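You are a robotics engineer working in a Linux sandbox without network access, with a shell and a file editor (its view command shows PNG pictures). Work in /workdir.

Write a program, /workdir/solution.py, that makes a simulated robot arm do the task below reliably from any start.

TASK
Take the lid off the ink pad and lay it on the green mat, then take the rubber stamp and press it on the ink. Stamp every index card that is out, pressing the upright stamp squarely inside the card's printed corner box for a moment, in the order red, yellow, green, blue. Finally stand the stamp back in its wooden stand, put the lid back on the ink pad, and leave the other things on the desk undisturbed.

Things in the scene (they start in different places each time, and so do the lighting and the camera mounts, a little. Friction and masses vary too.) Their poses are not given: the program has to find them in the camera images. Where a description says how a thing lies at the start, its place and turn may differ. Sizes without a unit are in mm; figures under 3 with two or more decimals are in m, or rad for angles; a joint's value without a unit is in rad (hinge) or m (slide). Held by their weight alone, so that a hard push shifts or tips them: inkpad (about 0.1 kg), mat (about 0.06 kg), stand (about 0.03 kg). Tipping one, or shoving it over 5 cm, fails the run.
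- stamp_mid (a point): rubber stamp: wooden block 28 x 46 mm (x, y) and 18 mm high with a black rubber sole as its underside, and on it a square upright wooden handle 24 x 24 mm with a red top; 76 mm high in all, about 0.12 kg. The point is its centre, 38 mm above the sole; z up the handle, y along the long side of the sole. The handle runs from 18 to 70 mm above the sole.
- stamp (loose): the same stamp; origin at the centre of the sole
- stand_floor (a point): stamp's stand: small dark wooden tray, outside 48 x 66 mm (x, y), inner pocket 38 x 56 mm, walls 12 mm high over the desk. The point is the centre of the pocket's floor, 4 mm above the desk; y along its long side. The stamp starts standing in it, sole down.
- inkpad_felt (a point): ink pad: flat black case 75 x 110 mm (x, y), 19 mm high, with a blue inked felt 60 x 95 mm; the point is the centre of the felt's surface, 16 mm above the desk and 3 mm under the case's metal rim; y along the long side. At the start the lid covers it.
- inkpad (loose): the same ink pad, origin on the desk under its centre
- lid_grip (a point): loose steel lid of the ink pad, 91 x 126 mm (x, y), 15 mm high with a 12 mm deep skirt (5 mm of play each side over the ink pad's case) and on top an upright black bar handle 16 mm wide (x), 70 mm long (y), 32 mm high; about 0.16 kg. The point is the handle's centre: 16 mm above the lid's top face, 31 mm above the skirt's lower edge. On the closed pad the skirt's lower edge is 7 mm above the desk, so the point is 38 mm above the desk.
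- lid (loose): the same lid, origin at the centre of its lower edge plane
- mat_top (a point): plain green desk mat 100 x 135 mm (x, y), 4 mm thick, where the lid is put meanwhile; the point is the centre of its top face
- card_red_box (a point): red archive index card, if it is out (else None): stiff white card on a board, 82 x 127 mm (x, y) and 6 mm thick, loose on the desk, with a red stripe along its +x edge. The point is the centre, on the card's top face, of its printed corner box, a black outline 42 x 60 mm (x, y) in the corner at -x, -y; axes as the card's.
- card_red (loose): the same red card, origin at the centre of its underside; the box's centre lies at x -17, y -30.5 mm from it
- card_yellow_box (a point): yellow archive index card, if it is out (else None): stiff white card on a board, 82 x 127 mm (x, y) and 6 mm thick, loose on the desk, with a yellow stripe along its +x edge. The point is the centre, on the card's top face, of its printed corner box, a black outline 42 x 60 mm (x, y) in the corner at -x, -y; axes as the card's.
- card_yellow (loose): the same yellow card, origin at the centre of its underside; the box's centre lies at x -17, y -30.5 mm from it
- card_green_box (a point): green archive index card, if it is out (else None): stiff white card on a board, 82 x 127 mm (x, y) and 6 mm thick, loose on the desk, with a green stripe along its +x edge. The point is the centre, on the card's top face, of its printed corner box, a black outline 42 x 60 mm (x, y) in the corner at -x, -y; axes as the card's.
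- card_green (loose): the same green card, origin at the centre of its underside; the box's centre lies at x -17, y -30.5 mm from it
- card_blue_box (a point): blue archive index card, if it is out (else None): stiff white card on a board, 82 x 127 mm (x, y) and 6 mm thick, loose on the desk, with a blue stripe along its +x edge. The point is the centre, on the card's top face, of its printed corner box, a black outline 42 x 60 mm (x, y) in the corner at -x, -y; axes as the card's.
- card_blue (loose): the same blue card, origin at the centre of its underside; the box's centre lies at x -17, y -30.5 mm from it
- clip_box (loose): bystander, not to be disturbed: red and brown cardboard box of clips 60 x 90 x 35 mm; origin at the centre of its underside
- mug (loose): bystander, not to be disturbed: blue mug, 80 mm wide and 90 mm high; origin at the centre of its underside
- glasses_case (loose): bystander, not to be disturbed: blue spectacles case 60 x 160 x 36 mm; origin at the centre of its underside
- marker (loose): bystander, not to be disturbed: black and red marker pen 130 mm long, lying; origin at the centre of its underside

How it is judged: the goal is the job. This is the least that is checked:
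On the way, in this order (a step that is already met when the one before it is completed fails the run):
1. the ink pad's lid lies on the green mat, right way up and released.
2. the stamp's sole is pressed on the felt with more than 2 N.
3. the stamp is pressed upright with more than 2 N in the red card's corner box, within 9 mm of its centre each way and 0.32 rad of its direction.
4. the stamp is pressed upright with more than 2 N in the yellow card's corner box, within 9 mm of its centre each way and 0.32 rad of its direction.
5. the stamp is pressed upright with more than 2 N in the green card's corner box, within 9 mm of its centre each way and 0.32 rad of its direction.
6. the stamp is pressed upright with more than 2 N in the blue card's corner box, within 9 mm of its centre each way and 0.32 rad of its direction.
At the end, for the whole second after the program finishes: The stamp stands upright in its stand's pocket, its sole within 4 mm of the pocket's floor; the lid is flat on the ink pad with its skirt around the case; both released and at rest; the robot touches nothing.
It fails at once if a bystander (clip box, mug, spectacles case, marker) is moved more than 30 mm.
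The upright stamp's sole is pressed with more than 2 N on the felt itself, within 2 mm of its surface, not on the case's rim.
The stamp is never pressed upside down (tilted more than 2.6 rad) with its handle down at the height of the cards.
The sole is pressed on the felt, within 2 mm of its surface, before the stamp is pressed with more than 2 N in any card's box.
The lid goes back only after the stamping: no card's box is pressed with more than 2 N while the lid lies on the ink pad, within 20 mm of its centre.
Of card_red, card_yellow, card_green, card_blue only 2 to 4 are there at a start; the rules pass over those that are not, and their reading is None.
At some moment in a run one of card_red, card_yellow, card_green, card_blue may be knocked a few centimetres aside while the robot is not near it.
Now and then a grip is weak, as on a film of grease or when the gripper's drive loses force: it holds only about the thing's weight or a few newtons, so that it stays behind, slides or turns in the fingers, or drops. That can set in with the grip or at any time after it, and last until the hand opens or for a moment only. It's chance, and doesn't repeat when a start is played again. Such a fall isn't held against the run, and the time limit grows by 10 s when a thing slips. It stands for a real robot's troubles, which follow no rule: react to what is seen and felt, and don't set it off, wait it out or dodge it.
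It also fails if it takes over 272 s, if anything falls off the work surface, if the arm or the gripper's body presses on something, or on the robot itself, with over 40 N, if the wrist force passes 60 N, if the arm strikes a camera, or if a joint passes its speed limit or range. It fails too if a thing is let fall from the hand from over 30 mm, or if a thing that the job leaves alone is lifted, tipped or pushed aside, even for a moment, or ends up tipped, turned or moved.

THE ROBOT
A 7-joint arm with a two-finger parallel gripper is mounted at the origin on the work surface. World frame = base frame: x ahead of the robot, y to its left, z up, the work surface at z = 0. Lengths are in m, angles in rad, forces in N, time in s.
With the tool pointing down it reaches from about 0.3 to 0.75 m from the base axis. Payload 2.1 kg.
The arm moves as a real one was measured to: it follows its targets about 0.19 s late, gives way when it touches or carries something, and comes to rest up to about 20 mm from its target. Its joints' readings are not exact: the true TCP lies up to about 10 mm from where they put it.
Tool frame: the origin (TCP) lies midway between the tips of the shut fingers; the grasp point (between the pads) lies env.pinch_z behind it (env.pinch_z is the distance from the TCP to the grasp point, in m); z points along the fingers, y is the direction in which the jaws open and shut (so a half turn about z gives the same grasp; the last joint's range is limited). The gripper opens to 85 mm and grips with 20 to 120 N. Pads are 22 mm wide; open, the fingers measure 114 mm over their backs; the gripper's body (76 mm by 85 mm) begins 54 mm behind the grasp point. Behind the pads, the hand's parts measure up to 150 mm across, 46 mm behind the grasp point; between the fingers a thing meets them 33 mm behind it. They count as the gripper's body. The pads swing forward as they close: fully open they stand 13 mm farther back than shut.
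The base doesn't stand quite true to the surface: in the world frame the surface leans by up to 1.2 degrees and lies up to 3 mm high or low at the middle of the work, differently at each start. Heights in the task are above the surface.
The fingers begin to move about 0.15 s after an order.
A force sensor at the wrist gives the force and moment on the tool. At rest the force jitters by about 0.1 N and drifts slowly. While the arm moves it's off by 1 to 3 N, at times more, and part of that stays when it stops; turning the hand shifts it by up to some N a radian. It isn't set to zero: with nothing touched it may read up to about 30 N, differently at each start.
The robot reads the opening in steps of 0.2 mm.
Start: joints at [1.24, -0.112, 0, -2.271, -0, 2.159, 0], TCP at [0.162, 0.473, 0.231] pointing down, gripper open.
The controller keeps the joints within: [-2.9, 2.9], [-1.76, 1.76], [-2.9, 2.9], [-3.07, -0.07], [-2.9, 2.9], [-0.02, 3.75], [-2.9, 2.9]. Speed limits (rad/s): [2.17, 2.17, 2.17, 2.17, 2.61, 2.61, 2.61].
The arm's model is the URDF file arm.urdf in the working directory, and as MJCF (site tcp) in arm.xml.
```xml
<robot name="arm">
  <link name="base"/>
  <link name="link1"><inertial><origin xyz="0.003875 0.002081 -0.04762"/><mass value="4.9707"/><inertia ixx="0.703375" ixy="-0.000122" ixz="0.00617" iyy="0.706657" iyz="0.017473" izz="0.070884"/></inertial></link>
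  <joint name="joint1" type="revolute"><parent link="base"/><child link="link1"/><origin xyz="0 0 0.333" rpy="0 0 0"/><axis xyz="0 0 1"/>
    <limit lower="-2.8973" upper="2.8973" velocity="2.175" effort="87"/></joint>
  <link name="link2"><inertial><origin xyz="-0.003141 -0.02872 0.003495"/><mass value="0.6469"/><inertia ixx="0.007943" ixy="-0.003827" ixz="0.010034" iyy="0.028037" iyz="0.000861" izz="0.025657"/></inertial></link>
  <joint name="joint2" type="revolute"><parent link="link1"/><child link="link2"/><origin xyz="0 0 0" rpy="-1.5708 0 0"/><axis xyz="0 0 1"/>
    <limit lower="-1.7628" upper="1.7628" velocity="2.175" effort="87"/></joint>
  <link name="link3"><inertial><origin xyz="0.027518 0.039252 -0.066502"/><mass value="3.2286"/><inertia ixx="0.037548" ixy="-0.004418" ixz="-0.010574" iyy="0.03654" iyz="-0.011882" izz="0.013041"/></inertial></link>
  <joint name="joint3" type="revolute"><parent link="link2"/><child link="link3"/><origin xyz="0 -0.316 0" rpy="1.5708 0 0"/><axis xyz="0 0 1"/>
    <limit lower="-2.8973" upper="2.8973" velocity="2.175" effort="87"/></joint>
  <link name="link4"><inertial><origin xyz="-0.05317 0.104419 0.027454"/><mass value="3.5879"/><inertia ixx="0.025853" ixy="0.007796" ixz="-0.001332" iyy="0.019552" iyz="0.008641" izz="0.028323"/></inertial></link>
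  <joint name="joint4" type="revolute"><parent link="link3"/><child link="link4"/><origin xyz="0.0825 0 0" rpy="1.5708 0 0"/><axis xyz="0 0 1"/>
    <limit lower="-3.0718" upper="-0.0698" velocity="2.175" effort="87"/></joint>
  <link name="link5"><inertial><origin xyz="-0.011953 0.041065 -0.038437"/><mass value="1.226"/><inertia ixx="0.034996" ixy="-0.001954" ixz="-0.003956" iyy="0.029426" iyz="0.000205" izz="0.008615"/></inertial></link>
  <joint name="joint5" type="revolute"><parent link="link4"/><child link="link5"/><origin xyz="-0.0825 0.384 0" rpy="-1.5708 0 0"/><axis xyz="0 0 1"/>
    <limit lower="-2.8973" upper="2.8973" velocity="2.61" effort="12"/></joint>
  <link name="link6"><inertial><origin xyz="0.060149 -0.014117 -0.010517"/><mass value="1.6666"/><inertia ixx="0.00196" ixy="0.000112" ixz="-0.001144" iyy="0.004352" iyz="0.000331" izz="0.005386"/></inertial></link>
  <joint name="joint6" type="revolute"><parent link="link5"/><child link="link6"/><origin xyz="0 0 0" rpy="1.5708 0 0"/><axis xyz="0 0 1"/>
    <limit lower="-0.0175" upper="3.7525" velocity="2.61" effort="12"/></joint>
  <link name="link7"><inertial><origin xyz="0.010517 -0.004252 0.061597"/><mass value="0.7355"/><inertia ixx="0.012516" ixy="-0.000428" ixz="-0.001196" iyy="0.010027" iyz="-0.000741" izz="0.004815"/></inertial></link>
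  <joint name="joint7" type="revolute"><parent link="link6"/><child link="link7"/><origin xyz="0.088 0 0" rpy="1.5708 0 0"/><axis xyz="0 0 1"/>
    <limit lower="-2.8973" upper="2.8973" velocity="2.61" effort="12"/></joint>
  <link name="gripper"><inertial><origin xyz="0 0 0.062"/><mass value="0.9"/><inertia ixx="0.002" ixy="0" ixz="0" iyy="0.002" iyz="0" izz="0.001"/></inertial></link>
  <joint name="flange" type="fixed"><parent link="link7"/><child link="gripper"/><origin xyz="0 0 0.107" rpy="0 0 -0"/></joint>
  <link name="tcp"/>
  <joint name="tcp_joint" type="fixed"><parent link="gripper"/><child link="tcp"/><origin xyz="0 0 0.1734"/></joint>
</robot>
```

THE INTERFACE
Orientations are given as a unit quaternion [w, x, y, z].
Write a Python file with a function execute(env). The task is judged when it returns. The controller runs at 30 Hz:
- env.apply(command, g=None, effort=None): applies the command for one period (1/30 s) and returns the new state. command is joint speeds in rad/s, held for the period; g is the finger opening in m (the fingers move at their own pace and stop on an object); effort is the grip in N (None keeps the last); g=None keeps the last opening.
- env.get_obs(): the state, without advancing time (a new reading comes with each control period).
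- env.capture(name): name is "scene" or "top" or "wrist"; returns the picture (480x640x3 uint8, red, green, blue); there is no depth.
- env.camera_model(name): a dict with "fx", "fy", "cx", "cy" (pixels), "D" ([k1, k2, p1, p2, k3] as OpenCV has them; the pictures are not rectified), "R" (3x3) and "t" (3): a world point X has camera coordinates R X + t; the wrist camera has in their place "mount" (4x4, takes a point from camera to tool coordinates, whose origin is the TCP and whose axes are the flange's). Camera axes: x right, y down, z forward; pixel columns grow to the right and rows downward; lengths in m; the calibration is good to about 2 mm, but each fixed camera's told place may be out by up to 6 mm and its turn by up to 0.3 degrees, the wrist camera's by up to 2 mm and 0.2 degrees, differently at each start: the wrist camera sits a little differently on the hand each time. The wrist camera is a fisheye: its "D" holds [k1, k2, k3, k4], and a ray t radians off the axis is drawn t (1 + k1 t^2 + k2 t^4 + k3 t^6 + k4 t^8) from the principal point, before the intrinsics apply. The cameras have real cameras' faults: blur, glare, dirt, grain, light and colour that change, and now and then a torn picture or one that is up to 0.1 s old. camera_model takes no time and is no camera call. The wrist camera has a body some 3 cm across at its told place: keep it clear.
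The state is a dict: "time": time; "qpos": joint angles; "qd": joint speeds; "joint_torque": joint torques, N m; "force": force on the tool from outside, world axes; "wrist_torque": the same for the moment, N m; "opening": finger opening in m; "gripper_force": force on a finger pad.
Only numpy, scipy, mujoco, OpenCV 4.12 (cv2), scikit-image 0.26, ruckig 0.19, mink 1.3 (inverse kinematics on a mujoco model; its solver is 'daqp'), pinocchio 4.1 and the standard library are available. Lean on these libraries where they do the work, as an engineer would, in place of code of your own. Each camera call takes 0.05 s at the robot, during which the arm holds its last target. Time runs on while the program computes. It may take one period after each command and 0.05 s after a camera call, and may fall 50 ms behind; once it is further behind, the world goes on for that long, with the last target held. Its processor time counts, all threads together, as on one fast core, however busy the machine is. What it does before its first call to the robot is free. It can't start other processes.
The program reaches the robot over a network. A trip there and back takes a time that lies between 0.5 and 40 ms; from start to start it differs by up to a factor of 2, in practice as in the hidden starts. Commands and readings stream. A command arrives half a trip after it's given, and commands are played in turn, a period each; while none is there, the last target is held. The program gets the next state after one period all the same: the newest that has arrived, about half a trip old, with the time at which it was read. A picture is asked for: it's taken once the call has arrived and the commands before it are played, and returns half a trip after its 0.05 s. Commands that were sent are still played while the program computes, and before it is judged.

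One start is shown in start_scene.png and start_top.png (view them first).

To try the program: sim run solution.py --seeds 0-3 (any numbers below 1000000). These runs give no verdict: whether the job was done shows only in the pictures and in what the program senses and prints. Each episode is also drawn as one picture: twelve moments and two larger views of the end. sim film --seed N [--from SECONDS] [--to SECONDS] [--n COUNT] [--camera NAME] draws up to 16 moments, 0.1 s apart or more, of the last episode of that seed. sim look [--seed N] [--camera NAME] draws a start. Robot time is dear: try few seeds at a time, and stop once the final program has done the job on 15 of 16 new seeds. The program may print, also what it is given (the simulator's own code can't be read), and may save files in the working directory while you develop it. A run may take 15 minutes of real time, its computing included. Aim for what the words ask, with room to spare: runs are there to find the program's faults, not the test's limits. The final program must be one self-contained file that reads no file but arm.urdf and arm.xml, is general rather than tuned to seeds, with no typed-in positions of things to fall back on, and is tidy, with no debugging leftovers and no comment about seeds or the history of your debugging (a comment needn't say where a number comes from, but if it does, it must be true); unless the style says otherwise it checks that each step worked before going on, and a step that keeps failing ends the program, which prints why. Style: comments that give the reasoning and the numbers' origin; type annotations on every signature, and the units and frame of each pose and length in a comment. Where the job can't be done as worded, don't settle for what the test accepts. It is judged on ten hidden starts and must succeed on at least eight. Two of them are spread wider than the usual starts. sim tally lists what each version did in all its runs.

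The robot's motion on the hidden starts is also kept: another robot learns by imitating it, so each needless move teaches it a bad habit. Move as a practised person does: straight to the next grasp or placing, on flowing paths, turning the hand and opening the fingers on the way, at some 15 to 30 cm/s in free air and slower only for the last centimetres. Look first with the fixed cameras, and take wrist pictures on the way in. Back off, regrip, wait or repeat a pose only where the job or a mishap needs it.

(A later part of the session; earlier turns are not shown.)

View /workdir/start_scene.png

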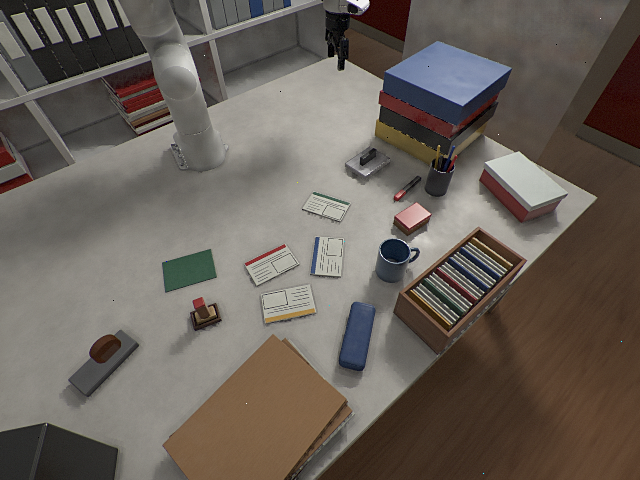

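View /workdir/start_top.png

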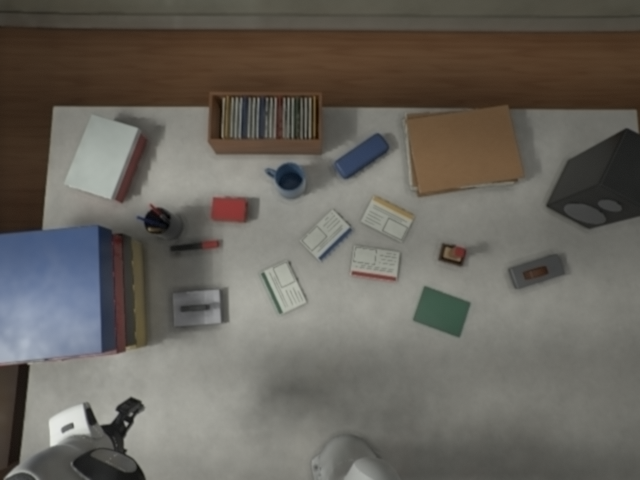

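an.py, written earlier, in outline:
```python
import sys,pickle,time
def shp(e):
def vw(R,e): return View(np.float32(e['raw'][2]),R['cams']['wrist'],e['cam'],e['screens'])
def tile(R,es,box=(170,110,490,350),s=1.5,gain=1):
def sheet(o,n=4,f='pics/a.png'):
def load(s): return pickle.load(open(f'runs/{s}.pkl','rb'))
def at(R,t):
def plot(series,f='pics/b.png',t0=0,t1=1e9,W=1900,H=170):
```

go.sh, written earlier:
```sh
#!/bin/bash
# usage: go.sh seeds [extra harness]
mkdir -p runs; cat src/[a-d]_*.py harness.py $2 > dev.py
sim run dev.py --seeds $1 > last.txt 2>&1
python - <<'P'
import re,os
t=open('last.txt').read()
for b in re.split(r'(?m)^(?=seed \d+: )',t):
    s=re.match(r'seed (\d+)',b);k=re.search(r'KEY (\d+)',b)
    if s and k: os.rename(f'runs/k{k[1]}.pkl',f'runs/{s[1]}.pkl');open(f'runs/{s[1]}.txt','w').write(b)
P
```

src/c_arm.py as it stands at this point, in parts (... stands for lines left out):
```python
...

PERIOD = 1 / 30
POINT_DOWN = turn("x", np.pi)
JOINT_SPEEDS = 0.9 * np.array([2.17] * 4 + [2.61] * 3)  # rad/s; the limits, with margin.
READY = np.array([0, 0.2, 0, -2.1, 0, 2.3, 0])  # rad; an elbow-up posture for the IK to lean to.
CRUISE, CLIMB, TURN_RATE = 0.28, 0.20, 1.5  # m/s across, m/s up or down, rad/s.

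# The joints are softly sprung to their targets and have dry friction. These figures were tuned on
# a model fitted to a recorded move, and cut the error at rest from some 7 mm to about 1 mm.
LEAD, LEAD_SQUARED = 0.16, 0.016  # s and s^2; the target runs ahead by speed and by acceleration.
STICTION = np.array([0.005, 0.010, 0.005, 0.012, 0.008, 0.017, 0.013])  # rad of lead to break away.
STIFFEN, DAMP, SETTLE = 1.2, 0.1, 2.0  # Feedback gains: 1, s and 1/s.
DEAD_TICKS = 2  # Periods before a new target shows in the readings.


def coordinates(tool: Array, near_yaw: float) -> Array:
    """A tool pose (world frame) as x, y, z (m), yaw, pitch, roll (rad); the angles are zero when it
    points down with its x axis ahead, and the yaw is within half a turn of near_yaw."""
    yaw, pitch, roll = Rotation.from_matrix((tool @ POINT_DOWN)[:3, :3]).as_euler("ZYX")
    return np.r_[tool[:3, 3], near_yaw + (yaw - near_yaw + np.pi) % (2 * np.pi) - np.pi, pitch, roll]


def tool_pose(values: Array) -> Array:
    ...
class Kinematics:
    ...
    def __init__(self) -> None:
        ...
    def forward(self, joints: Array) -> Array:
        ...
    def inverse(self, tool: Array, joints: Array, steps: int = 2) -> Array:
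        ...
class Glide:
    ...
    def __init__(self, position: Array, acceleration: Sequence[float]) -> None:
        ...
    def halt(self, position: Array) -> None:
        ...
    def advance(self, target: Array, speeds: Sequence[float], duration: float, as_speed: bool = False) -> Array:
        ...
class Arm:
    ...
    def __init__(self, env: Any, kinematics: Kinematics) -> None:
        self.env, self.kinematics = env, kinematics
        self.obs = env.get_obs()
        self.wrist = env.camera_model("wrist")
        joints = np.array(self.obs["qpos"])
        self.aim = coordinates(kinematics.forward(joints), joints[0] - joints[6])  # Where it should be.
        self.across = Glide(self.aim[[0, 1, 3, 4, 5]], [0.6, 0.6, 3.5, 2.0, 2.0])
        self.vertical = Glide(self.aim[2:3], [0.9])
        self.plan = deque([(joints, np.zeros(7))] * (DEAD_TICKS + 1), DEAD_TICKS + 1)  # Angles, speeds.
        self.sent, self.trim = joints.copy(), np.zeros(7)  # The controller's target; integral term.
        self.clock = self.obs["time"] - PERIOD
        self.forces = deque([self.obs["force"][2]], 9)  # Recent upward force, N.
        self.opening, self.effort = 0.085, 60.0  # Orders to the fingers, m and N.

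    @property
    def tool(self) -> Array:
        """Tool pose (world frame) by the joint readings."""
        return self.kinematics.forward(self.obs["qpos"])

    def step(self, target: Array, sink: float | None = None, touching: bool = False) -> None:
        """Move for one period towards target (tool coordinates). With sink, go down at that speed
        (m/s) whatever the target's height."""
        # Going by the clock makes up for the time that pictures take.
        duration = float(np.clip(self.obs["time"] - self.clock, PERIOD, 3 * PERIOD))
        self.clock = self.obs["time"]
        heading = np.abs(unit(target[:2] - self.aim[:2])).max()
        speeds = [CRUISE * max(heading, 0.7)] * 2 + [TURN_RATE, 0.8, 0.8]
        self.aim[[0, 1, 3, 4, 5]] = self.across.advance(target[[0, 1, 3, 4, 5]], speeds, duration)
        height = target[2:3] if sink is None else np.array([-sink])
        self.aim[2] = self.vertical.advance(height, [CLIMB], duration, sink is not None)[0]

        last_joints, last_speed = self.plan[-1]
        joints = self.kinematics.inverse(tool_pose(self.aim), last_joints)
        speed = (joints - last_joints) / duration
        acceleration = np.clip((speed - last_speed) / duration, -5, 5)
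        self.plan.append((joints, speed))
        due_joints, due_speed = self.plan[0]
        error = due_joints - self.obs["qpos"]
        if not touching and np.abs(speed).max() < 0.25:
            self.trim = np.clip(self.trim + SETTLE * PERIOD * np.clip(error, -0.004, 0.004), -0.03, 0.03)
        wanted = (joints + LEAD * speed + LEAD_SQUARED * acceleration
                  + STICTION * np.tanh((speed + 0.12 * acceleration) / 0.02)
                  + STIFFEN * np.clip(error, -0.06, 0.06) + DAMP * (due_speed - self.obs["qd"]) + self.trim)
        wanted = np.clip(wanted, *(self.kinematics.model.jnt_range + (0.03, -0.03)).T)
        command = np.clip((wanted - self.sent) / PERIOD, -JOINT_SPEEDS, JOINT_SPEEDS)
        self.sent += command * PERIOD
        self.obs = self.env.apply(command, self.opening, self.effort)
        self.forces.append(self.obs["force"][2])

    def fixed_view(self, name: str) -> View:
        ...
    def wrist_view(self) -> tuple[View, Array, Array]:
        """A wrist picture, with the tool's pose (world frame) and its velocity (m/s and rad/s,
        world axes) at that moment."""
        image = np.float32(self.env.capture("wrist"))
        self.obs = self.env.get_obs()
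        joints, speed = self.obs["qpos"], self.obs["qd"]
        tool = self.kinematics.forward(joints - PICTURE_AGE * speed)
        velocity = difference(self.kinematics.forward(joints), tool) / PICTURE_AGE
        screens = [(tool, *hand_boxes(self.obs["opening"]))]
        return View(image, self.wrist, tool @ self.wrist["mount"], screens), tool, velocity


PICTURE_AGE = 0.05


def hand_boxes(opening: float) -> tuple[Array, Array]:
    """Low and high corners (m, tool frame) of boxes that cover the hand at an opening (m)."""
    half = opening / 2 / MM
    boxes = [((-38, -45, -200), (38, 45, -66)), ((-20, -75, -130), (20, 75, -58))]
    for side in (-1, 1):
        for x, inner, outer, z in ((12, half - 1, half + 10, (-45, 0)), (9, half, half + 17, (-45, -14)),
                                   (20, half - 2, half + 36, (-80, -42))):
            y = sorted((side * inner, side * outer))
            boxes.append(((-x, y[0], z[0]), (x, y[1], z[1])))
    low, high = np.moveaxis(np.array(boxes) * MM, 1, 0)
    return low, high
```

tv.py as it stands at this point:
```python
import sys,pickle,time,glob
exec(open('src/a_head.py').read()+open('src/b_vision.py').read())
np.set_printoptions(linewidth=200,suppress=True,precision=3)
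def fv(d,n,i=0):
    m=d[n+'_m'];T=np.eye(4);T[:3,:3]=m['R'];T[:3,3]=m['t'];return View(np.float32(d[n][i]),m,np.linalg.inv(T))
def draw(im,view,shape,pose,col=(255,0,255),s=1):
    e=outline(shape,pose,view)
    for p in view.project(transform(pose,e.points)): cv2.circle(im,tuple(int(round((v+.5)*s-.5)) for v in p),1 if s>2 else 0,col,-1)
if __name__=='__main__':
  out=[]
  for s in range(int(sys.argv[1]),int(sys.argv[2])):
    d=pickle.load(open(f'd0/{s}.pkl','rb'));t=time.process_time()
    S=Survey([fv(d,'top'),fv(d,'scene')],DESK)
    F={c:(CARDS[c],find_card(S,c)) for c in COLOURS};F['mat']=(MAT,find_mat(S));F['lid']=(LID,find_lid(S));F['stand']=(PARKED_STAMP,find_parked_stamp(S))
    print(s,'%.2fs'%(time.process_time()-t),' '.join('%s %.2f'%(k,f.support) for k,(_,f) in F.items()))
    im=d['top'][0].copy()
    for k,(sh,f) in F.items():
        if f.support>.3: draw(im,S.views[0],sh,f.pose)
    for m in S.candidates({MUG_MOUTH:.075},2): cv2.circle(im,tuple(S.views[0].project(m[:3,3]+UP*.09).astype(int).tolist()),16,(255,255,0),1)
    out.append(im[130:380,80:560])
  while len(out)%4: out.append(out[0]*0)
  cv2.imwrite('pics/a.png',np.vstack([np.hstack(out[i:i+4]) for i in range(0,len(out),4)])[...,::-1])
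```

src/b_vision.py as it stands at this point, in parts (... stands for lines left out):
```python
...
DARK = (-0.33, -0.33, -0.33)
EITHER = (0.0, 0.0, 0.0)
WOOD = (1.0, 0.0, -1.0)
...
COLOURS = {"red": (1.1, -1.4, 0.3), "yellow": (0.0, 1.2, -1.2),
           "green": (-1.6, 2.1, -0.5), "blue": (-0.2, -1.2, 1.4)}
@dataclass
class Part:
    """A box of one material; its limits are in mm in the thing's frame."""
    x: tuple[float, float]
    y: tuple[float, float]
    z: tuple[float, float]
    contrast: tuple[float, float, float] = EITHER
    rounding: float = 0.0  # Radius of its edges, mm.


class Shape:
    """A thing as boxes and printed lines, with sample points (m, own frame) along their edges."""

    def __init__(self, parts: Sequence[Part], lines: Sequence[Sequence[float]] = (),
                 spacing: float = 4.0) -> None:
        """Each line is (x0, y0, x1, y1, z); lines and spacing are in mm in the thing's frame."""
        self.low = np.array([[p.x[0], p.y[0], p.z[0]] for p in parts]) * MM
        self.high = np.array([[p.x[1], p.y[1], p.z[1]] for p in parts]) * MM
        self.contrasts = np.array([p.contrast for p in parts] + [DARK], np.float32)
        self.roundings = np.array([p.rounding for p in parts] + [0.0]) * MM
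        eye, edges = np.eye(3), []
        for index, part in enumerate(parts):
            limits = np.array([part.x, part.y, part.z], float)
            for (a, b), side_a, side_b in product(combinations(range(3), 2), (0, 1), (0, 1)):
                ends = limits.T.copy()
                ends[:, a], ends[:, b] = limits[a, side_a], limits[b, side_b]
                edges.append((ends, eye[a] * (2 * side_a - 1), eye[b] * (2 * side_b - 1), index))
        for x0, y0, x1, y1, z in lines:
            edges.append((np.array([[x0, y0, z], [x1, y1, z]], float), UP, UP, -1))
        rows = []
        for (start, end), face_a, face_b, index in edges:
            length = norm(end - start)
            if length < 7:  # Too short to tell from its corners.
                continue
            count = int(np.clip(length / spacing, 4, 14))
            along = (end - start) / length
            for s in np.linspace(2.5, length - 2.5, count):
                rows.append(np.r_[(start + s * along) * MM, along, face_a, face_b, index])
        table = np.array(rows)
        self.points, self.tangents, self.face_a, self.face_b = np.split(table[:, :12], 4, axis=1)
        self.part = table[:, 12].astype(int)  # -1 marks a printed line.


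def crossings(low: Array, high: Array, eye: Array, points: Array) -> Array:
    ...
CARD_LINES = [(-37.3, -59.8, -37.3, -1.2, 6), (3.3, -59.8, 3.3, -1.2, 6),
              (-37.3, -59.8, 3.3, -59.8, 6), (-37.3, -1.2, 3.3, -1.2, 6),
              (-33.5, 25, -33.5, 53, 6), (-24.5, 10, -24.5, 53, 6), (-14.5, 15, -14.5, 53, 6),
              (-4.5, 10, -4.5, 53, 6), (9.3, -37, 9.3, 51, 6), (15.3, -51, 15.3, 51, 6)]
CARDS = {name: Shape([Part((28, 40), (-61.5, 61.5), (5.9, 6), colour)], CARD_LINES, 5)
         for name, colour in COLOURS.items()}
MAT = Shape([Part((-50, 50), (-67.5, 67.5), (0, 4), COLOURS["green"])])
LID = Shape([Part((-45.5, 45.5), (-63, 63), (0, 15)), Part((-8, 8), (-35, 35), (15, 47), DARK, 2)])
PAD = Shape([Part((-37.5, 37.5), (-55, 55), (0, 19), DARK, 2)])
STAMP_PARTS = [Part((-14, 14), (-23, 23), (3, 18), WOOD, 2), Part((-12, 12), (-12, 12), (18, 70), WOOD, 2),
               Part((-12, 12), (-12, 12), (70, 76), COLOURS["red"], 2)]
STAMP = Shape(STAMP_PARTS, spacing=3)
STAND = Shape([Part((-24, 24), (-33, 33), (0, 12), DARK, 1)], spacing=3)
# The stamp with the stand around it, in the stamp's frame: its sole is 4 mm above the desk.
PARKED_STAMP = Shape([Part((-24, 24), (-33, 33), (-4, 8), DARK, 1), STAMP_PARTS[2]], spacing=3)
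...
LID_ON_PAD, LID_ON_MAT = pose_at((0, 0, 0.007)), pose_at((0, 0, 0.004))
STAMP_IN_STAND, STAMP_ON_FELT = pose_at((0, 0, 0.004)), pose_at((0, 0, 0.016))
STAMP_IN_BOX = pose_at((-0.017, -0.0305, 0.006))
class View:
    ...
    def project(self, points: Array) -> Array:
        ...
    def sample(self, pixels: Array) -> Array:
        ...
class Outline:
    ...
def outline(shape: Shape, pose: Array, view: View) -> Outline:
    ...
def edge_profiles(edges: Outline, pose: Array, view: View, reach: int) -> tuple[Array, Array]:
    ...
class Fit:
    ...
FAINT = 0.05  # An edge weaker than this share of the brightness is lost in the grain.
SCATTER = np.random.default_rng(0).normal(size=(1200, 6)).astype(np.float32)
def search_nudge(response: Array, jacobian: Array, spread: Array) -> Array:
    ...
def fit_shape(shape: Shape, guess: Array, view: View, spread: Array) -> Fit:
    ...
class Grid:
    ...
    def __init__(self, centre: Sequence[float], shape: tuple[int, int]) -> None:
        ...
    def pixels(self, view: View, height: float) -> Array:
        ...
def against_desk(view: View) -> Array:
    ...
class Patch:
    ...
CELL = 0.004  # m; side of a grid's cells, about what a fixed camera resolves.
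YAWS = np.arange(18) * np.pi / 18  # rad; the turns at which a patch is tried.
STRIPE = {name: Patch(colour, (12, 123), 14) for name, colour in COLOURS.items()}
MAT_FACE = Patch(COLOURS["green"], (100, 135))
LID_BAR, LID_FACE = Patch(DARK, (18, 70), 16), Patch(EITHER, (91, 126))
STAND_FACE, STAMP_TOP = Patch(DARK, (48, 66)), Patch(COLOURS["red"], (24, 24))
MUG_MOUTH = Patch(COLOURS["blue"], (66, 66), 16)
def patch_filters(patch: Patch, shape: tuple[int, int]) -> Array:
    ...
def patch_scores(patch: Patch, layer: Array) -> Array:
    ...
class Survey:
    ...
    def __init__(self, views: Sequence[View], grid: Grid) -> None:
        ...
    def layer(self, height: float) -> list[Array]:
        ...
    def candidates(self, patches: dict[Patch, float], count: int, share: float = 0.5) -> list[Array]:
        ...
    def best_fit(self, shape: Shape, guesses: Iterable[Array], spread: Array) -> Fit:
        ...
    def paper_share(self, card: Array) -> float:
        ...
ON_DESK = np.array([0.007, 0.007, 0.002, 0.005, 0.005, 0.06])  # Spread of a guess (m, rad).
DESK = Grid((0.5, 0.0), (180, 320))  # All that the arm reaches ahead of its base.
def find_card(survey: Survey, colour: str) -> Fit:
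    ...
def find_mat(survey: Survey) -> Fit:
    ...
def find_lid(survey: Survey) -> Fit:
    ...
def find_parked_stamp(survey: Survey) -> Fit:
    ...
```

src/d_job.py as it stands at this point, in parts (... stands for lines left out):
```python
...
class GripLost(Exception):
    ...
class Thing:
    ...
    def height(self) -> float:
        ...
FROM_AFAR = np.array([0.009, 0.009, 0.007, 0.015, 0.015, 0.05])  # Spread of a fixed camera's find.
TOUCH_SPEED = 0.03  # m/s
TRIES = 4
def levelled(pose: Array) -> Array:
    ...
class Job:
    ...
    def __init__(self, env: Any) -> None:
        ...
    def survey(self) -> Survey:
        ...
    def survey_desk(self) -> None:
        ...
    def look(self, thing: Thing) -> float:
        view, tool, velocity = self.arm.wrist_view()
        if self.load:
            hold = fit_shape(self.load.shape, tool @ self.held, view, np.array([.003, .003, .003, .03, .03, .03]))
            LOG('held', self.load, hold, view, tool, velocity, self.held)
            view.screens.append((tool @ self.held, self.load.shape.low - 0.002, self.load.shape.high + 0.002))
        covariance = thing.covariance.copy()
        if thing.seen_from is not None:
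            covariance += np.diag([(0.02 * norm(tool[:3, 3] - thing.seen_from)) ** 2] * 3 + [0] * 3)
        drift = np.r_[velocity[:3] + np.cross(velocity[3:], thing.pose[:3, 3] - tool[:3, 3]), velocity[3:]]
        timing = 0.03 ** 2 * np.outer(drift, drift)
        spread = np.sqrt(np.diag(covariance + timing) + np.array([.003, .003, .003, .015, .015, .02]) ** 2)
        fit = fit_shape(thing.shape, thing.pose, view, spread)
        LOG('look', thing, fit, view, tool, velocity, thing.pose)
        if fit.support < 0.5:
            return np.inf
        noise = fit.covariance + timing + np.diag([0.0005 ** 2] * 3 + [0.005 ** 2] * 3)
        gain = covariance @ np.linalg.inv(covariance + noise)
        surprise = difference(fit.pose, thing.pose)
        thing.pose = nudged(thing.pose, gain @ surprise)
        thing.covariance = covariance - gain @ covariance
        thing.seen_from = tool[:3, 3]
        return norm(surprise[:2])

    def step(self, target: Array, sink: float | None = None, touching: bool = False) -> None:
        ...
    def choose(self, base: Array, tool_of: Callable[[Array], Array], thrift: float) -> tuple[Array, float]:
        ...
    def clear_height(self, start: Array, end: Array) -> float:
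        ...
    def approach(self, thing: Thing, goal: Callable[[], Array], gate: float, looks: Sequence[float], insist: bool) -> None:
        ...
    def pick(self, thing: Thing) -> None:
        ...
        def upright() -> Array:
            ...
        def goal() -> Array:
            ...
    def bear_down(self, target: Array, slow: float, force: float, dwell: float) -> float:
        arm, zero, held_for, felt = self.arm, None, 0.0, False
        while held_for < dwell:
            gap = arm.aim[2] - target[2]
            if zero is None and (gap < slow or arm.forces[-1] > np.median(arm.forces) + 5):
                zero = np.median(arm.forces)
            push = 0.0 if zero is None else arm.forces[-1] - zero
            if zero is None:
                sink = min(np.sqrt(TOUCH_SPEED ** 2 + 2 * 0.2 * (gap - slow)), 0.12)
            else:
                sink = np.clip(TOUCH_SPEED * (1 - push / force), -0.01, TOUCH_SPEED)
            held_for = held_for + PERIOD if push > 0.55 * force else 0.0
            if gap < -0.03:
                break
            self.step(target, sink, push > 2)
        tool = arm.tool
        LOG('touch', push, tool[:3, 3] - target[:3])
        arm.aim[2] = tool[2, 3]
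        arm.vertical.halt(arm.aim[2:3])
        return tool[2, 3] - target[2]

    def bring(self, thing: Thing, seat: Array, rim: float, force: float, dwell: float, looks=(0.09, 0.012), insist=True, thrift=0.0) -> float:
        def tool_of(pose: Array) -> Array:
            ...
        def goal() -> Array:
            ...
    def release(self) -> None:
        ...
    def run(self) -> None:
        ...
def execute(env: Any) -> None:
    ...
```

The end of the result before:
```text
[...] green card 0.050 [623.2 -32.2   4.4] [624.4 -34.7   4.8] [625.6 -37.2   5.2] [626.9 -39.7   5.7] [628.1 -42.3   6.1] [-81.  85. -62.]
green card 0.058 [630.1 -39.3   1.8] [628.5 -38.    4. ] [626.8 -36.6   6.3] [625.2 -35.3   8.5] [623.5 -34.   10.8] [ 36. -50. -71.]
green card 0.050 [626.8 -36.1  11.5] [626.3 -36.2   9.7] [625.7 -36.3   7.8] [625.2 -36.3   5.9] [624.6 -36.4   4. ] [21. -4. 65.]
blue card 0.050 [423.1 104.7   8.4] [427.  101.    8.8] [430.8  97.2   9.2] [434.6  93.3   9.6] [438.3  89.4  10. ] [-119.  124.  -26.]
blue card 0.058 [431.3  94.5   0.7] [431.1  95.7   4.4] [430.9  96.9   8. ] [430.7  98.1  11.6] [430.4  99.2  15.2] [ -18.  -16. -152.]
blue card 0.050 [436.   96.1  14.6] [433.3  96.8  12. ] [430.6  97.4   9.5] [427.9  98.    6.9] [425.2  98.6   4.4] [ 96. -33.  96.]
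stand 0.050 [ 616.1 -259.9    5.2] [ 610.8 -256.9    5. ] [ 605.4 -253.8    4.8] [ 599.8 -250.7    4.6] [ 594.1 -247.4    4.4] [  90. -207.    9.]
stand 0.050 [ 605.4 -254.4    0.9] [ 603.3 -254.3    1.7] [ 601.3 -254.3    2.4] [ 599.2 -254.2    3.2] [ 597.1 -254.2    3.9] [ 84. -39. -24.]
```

```bash
cd /workdir; python - <<'E'
p='src/c_arm.py';s=open(p).read()
a=s.index('# The joints are softly');b=s.index('def coordinates')
s=s[:a]+'''# The joints are softly sprung to their targets and have dry friction. These figures come from
# tuning on a model fitted to recorded moves. A joint's target runs ahead of its path by:
LEAD = np.array([0.055, 0.115, 0.055, 0.115, 0.11, 0.11, 0.08])  # s times its speed,
PUSH = np.array([0.011, 0.012, 0.011, 0.010, 0.002, 0.002, 0.002])  # s^2 times its acceleration,
STICTION = np.array([0.0035, 0.007, 0.0035, 0.008, 0.006, 0.012, 0.009])  # and rad to break away.
STIFFEN, DAMP, SETTLE = 0.9, 0.045, 2.0  # Feedback gains: 1, s and 1/s.
DEAD_TIME = 0.11  # s by which the arm follows its path; feedback does not fight this.
PICTURE_TIME = 0.05  # s that a camera call takes; the picture shows the start of it.


'''+s[b:]
a=s.index('        self.plan = deque');b=s.index('        self.forces = deque')
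s=s[:a]+'''        self.target = self.aim.copy()
        self.clock = self.obs["time"]  # How far the path has been played.
        self.plan = deque([(self.clock, joints, np.zeros(7))], 10)  # Its last times, angles and speeds.
        self.sent, self.trim = joints.copy(), np.zeros(7)  # The controller's target; integral term.
'''+s[b:]
s=s.replace("touching: bool = False) -> None:\n        \"\"\"Move","touching: bool = False, ahead: float = 0.0) -> None:\n        \"\"\"Move").replace("whatever the target's height.","whatever the target's height. ahead (s) runs the path on into a coming pause.")
s=s.replace('''        duration = float(np.clip(self.obs["time"] - self.clock, PERIOD, 3 * PERIOD))
        self.clock = self.obs["time"]
''','''        until = self.obs["time"] + PERIOD + ahead
        duration = float(np.clip(until - self.clock, PERIOD / 2, 3 * PERIOD))
        self.clock, self.target = until, target
''')
s=s.replace("last_joints, last_speed = self.plan[-1]","_, last_joints, last_speed = self.plan[-1]")
s=s.replace('''        self.plan.append((joints, speed))
        due_joints, due_speed = self.plan[0]
''','''        self.plan.append((until, joints, speed))
        times, *history = zip(*self.plan)
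        due_joints, due_speed = ([np.interp(self.obs["time"] - DEAD_TIME, times, column) for column in np.transpose(rows)]
                                 for rows in history)
''').replace("LEAD_SQUARED","PUSH").replace("(speed + 0.12 * acceleration)","(speed + 0.02 * acceleration)")
s=s.replace("[0.6, 0.6, 3.5, 2.0, 2.0]","[0.55, 0.55, 3.0, 2.0, 2.0]").replace("[0.9])","[0.6])")
a=s.index('        image = np.float32(self.env.capture("wrist"))');b=s.index('        screens = [')
s=s[:a]+'''        # The target stands still during the call, so half of the gap is made up beforehand.
        self.step(self.target, ahead=0.028)
        before, image = self.obs, np.float32(self.env.capture("wrist"))
        self.obs = self.env.get_obs()
        speed = (self.obs["qpos"] - before["qpos"]) / max(self.obs["time"] - before["time"], PERIOD)
        tool = self.kinematics.forward(self.obs["qpos"] - PICTURE_TIME * speed)
        velocity = difference(self.tool, tool) / PICTURE_TIME
'''+s[b:]
s=s.replace("PICTURE_AGE = 0.05\n\n\n","")
s=s.replace("boxes = [((-38, -45, -200), (38, 45, -66)), ((-20, -75, -130), (20, 75, -58))]","boxes = [((-38, -45, -200), (38, 45, -104)), ((-18, -65, -130), (18, 65, -82))]")
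s=s.replace("(20, half - 2, half + 36, (-80, -42))","(20, half - 2, half + 12, (-85, -48)), (15, half, half + 40, (-85, -45))")
open(p,'w').write(s)
p='src/b_vision.py';s=open(p).read()
s=s.replace("    rounding: float = 0.0  # Radius of its edges, mm.\n","    rounding: float = 0.0  # Radius of its edges, mm.\n    mirrored: bool = False  # It stands on steel, and its foot merges with its reflection.\n")
s=s.replace("                edges.append((ends, eye[a]","                if not (part.mirrored and b == 2 and side_b == 0):\n                    edges.append((ends, eye[a]").replace("(15, 47), DARK, 2)","(15, 47), DARK, 2, True)")
open(p,'w').write(s)
p='src/d_job.py';s=open(p).read()
s=s.replace("held_for = held_for + PERIOD if push > 0.55 * force else 0.0","heights.append(arm.tool[2, 3])\n            stalled = abs(heights[0] - heights[-1]) < 0.0006\n            held_for = held_for + PERIOD if push > 0.55 * force and stalled else 0.0").replace("        while held_for < dwell:","        heights = deque([np.inf], 3)\n        while held_for < dwell:")
s=s.replace("timing = 0.03 ** 2","timing = 0.02 ** 2").replace("        noise = fit.covariance + timing +","        sight = 0.012 * np.r_[thing.pose[:3, 3] - view.pose[:3, 3], 0, 0, 0]\n        noise = fit.covariance + timing + np.outer(sight, sight) +")
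s=s.replace("if fit.support < 0.5:","if fit.support < 0.4:")
open(p,'w').write(s)
E
./go.sh 0-1,5; grep -v held last.txt | cut -c1-100 | grep -v 'card'
```

```text
seed 0: ran (33.57 s, 0.57 s of it while the program computed)
  peaks (forces smoothed over 0.04 s; joint_speed as a share of its limit): {'wrist_N': 12.43, 'join
  printed:
    2.16 look lid 0.41 [ 8.1 -5.2 10.4 -5.4  5.4 79.7] v [ 247.  -79. -124.]
    2.58 look lid 0.42 [-0.3 -4.4 -1.3  6.6 -7.6 -2.6] v [ 83. -75.  -5.]
    2.89 look lid 0.40 [ 1.3 -2.6  0.1 11.5  0.8  8.4] v [ -4.  -1. -97.]
    3.92 grip lid 0.01482 59.15217697620392 [ 0.9 -0.2  1.7]
    4.48 look mat 1.00 [ 12.7 -16.1  -2.9 -12.7 -10.   24.3] v [-34.  11. 109.]
    4.90 look mat 1.00 [ 3.3  0.5 -0.4  1.5 -2.8 -6.2] v [-224.   84.  -14.]
    5.22 look mat 0.00 [0. 0. 0. 0. 0. 0.] v [-212.   31.    2.]
    6.08 touch 5.256612365349697 [ 0.6  1.2 12.2]
    9.17 look stamp 0.80 [  8.8  -9.2   0.5  -2.5 -21.   62.7] v [  94. -243.    0.]
    9.56 look stamp 1.00 [ -2.7  -3.8  -0.4  -4.1 -11.9   9.6] v [ 68. -80. -28.]
    9.84 look stamp 1.00 [-2.2  1.5  0.3 -1.4 -0.9  0.4] v [ 19.  -4. -87.]
    10.88 grip stamp 0.023244 58.68738412857056 [ 0.  -0.2  2.5]
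    13.26 look ink pad 0.00 [0. 0. 0. 0. 0. 0.] v [-32. 275.  -7.]
    13.64 look ink pad 0.88 [-1.   2.   0.7 -0.2 -0.8  5.8] v [-31. 135.  -9.]
    15.18 touch 7.355363251773143 [ 1.  -0.1 -2.1]
    18.30 touch 8.830260234754444 [-0.9 -0.4 -0.3]
    21.14 touch 9.17819604272162 [ 0.8 -0.2 -1.2]
    22.23 look stand 1.00 [ 6.5  2.1  5.2 -1.9  0.7 23.7] v [ 166. -220.  -20.]
    22.61 look stand 1.00 [-3.2 -3.3 -0.9  0.8 -0.9 11.5] v [ 70. -92.   2.]
    22.93 look stand 1.00 [-1.  -0.3 -0.6  0.2 -0.3  0.4] v [   4.   21. -109.]
    24.09 touch 3.6912486550893817 [ 1.2  1.  -2.4]
    27.28 look lid 0.49 [  2.2  -8.1  -3.3   6.8  -7.1 -12.6] v [-97. 243.  -7.]
    27.60 look lid 0.57 [ 1.5  2.6 -2.  -2.2 -0.8  9.9] v [-53. 107. -14.]
    28.43 grip lid 0.014976 58.51085364818573 [ 0.  -0.9  2.2]
    28.43 pad [-0.6  0.7  0.3 -0.2  0.   3.7]
    28.82 look ink pad 1.00 [-0.7 11.2  4.8  2.5 -7.3  1.9] v [ 8.  9. 72.]
    29.43 look ink pad 0.94 [ 5.6 -6.5 -5.2 -2.1  2.5  0.2] v [244. -41.  30.]
    29.76 look ink pad 0.87 [ 0.2 -5.2  4.1  0.2 -0.9 -3.6] v [203. -56. -44.]
    31.23 touch 4.953997719859132 [ 1.5 -1.  -3.3]
    32.27 look lid 0.53 [ 3.3 -0.1  0.8 12.6 -0.5 -1.1] v [-6. -3. 16.]
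    KEY 3465484
seed 1: ran (7.13 s, 0.26 s of it while the program computed)
  peaks (forces smoothed over 0.04 s; joint_speed as a share of its limit): {'wrist_N': 3.71, 'joint
  printed:
    1.32 look lid 0.56 [-8.  -6.4  4.4  0.7 -2.1 55.4] v [ 215. -122. -124.]
    1.70 look lid 0.42 [-2.3 -6.6  2.9 10.4 -4.  -9.9] v [ 42. -74. -93.]
    2.02 look lid 0.09 [-0.  -2.  -2.4  5.4  1.3  1. ] v [-4.  5. 16.]
    2.33 look lid 0.20 [ -2.9  -3.4  -2.6   7.1  -1.1 -13.1] v [-5. -5. -4.]
    2.65 look lid 0.29 [  1.5  -2.3  -2.6   1.6   4.7 -14.4] v [-1.  0. -1.]
    2.98 look lid 0.31 [  1.5  -2.3  -2.8   5.3   2.  -12.7] v [-0. -0.  1.]
    3.29 look lid 0.20 [  1.2  -2.3  -3.    5.8   2.9 -14.8] v [-2. -1.  0.]
    3.61 look lid 0.15 [  1.   -2.6  -2.5   2.4   2.1 -13.5] v [-1. -1.  0.]
    3.92 look lid 0.27 [  0.7  -2.8  -2.8   5.4   4.4 -12.3] v [-0. -0.  0.]
    4.24 look lid 0.27 [  0.8  -2.9  -2.5   2.8   2.7 -12.2] v [-2. -1.  0.]
    4.57 look lid 0.26 [  0.   -3.2  -2.7   5.1   2.  -11. ] v [-1. -1.  0.]
    4.88 look lid 0.09 [  0.1  -3.4  -2.3   1.2   0.9 -11.6] v [-1. -1.  0.]
    5.20 look lid 0.31 [ -0.3  -3.5  -2.8   4.1   3.1 -11.5] v [-1. -1.  0.]
    5.52 look lid 0.17 [ -0.5  -3.6  -2.6   2.3   1.5 -11.7] v [ 0. -0.  1.]
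    5.83 look lid 0.27 [ -0.4  -3.5  -2.7   4.2   3.3 -11.2] v [ 0. -0.  1.]
    Stopped: the wrist camera cannot make out the lid.
    KEY 926850
seed 5: ran (15.77 s, 0.48 s of it while the program computed)
  peaks (forces smoothed over 0.04 s; joint_speed as a share of its limit): {'wrist_N': 4.59, 'joint
  printed:
    3.54 look lid 0.39 [  6.  -12.7  -2.3  -4.4   6.2  13. ] v [ 107. -237. -122.]
    3.86 look lid 0.48 [  3.3 -12.1  -4.9   8.6  -6.   29.3] v [ 68. -85. -98.]
    4.21 look lid 0.50 [-0.5  0.1 -3.   3.4  0.8  3.5] v [ 42. -36.  -9.]
    5.08 grip lid 0.01482 60.22124648094177 [-0.8 -0.3  0.9]
    7.22 look mat 0.00 [0. 0. 0. 0. 0. 0.] v [-76. 268. 127.]
    7.54 look mat 0.00 [0. 0. 0. 0. 0. 0.] v [-63. 257.  10.]
    7.87 look mat 0.00 [0. 0. 0. 0. 0. 0.] v [-91. 169. -60.]
    8.80 touch 3.4541740231567704 [ 1.4 -0.4  4.5]
    10.22 look stamp 0.31 [  0.7  -9.4   4.8 -24.8   0.5 -23.2] v [ 223. -120.  -12.]
    10.53 look stamp 0.12 [ -0.4 -13.9  -3.   -6.5  -4.4  15.3] v [104. -80.  -4.]
    10.85 look stamp 0.19 [  4.6 -14.6  22.9 -19.9  -0.   44.3] v [ 27.  15. -82.]
    11.14 look stamp 0.36 [ 9.2 -2.6 -5.3  3.2  6.4 46.8] v [1. 1. 1.]
    11.46 look stamp 0.30 [ 8.9 -3.6 -4.2 -0.8 10.5 54.6] v [-1.  2. -0.]
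    11.74 look stamp 0.29 [ 9.  -3.7 -4.1 -0.   9.2 49.5] v [0. 0. 0.]
    12.03 look stamp 0.33 [ 9.5 -1.7 -6.2  3.1  6.  45.7] v [-0.  0. -0.]
    12.34 look stamp 0.35 [  5.  -16.8  16.7 -15.6  -4.7  47.1] v [-0.  1.  0.]
    12.63 look stamp 0.24 [ 9.3 -1.6 -5.7  0.6  7.3 53.9] v [ 0. -0. -0.]
    12.95 look stamp 0.35 [  4.8 -17.   18.   -6.9  -3.5  57.9] v [0. 0. 0.]
    13.23 look stamp 0.34 [  5.1 -16.7  16.7 -12.9  -5.8  51.1] v [-0. -0. -0.]
    13.55 look stamp 0.32 [  5.1 -16.6  16.4 -14.6  -5.5  49.5] v [-0.  1.  0.]
    13.87 look stamp 0.29 [ 9.3 -1.5 -5.7  0.2  7.3 54.5] v [ 0. -1. -0.]
    14.16 look stamp 0.27 [  5.1 -12.1  18.5 -17.7  -1.1  38.6] v [-1.  0.  0.]
    14.47 look stamp 0.12 [  4.3 -17.2  22.8 -19.   -0.6  40.7] v [-0. -0.  1.]
    Stopped: the wrist camera cannot make out the stamp.
    KEY 1425552
seed 0 drawn, picture: /workdir/pics/film_41_0.png
seed 1 drawn, picture: /workdir/pics/film_41_1.png
seed 5 drawn, picture: /workdir/pics/film_41_5.png
3 run
```

```bash
cd /workdir; python - <<'E'
from an import *
R0,R1,R5=load(0),load(1),load(5)
b=(220,130,433,330)
def two(R,t):
    es=at(R,t);a=tile(R,es,b,2.25);im=es[0]['raw'][2]
    if im.mean()<60: im=np.uint8(255*(im/255.)**.4)
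    return [a,cv2.resize(im[b[1]:b[3],b[0]:b[2]],a.shape[1::-1],interpolation=cv2.INTER_CUBIC)]
sheet(sum([two(*x) for x in((R0,2.89),(R0,5.22),(R1,3),(R5,4.2),(R5,7.87),(R5,12))],[]));motion(R0)
im=at(R5,12)[0]['raw'][2];print(im[200:300:8,300:370:8].max(2))
E
```

View /workdir/pics/a.png

View /workdir/pics/b.png

```text
[[31  0  0  0  0  0  0  0  8]
 [ 0  0  0  0  0  0  0  0 16]
 [ 0  0  0  0  0  0  0  0 39]
 [ 0  0  0  0  0  0  0  0 62]
 [ 0 48  0  0  0  0  0  0 68]
 [ 0 37  0  0  0  0  0  0 71]
 [ 0  8  0  0  0  0  0  0 72]
 [ 0 14  0  0  0  0  0  0 74]
 [ 0  3  0  0  0  0  8  0 74]
 [ 0  0  0  3 17 23  0 52 77]
 [ 0  0  0 17 23 23  0 69 74]
 [63 58 13 25 23 25  0 72 80]
 [83 80 23 25 26 26  0 68 80]]
```

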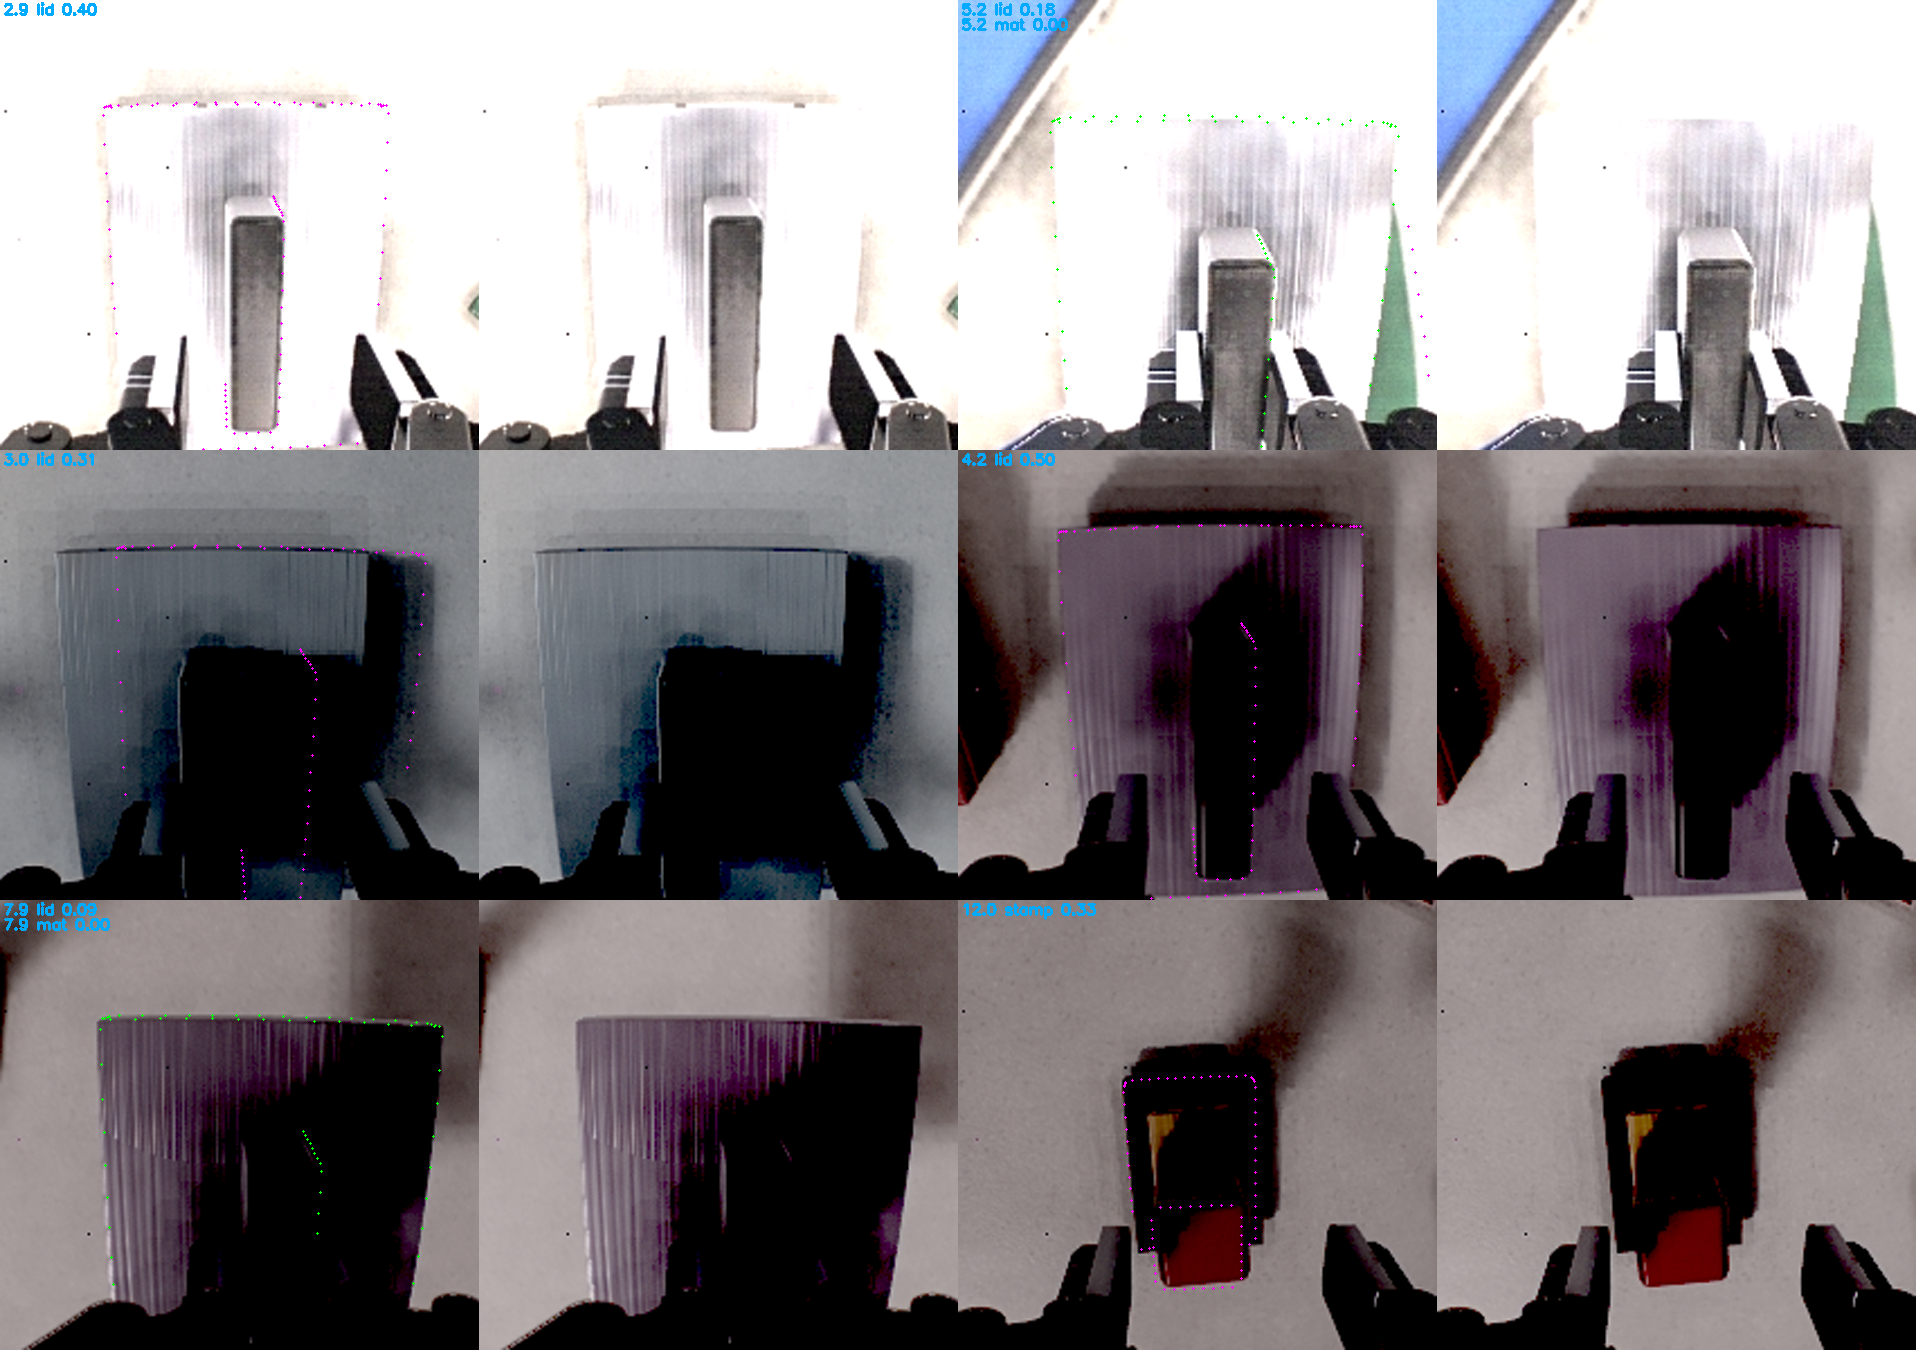

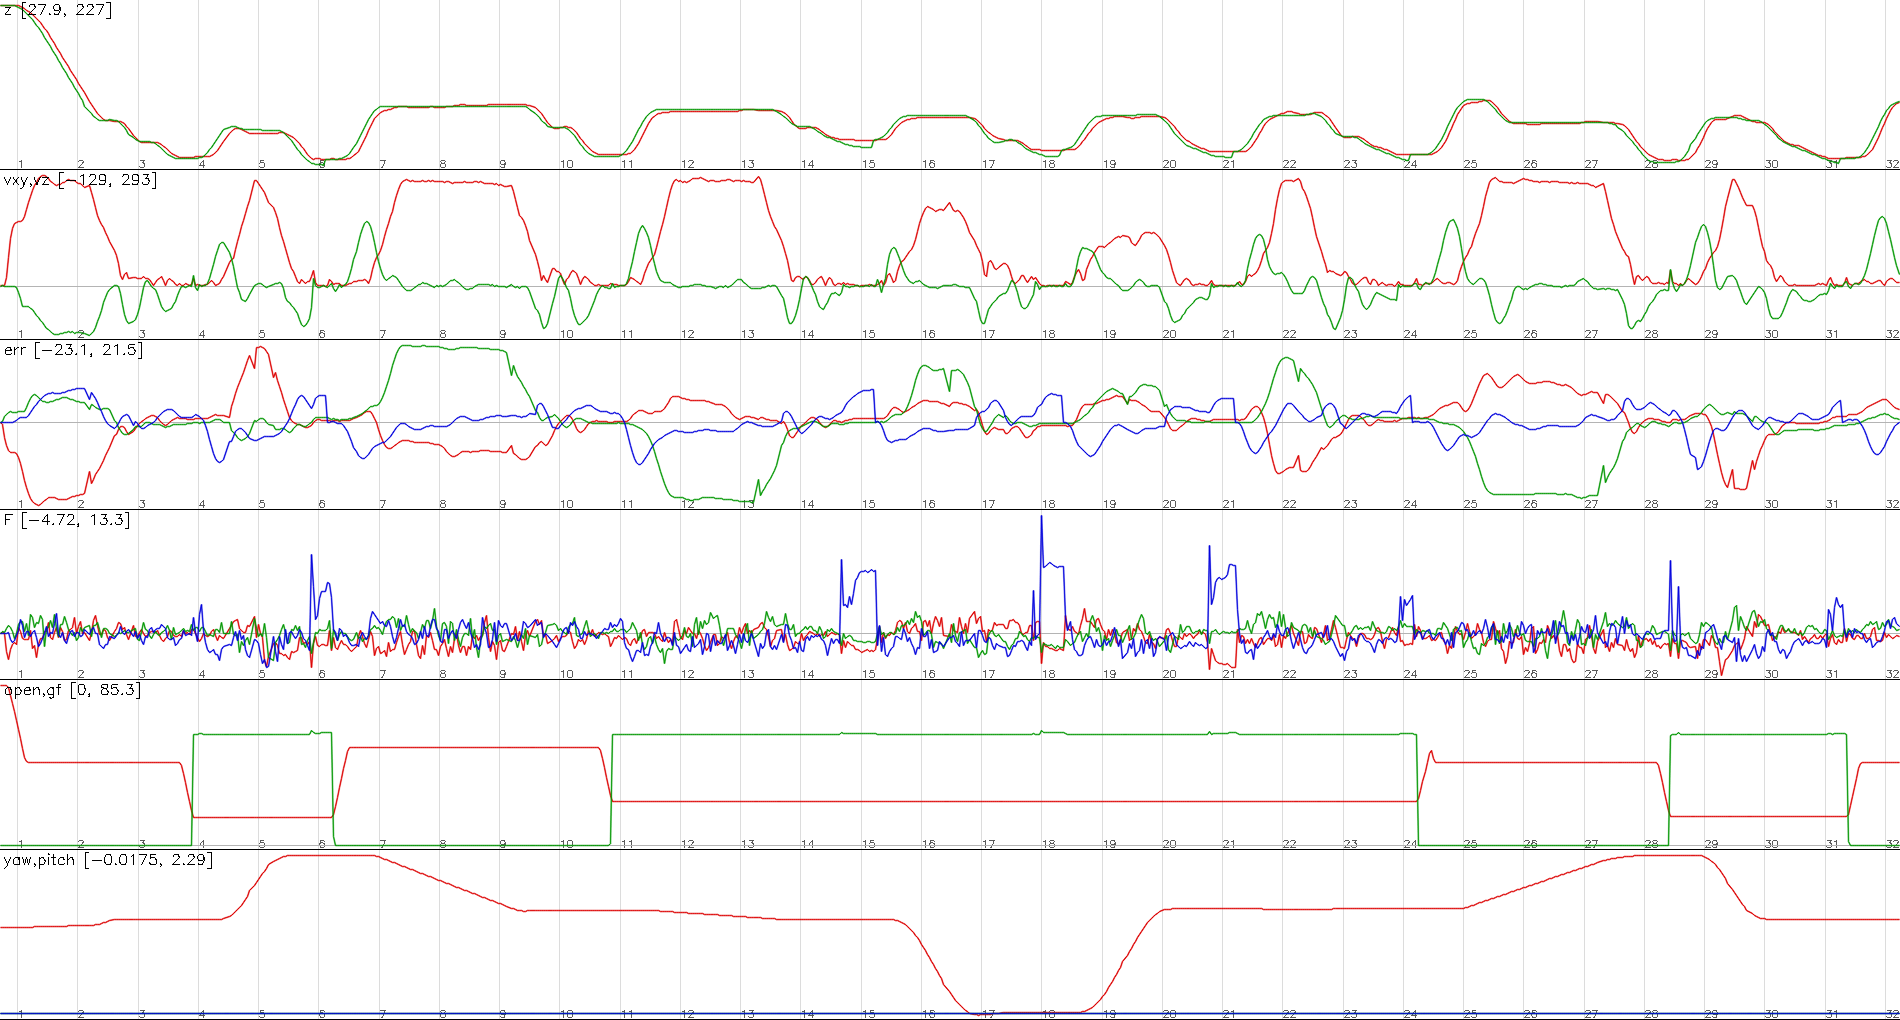

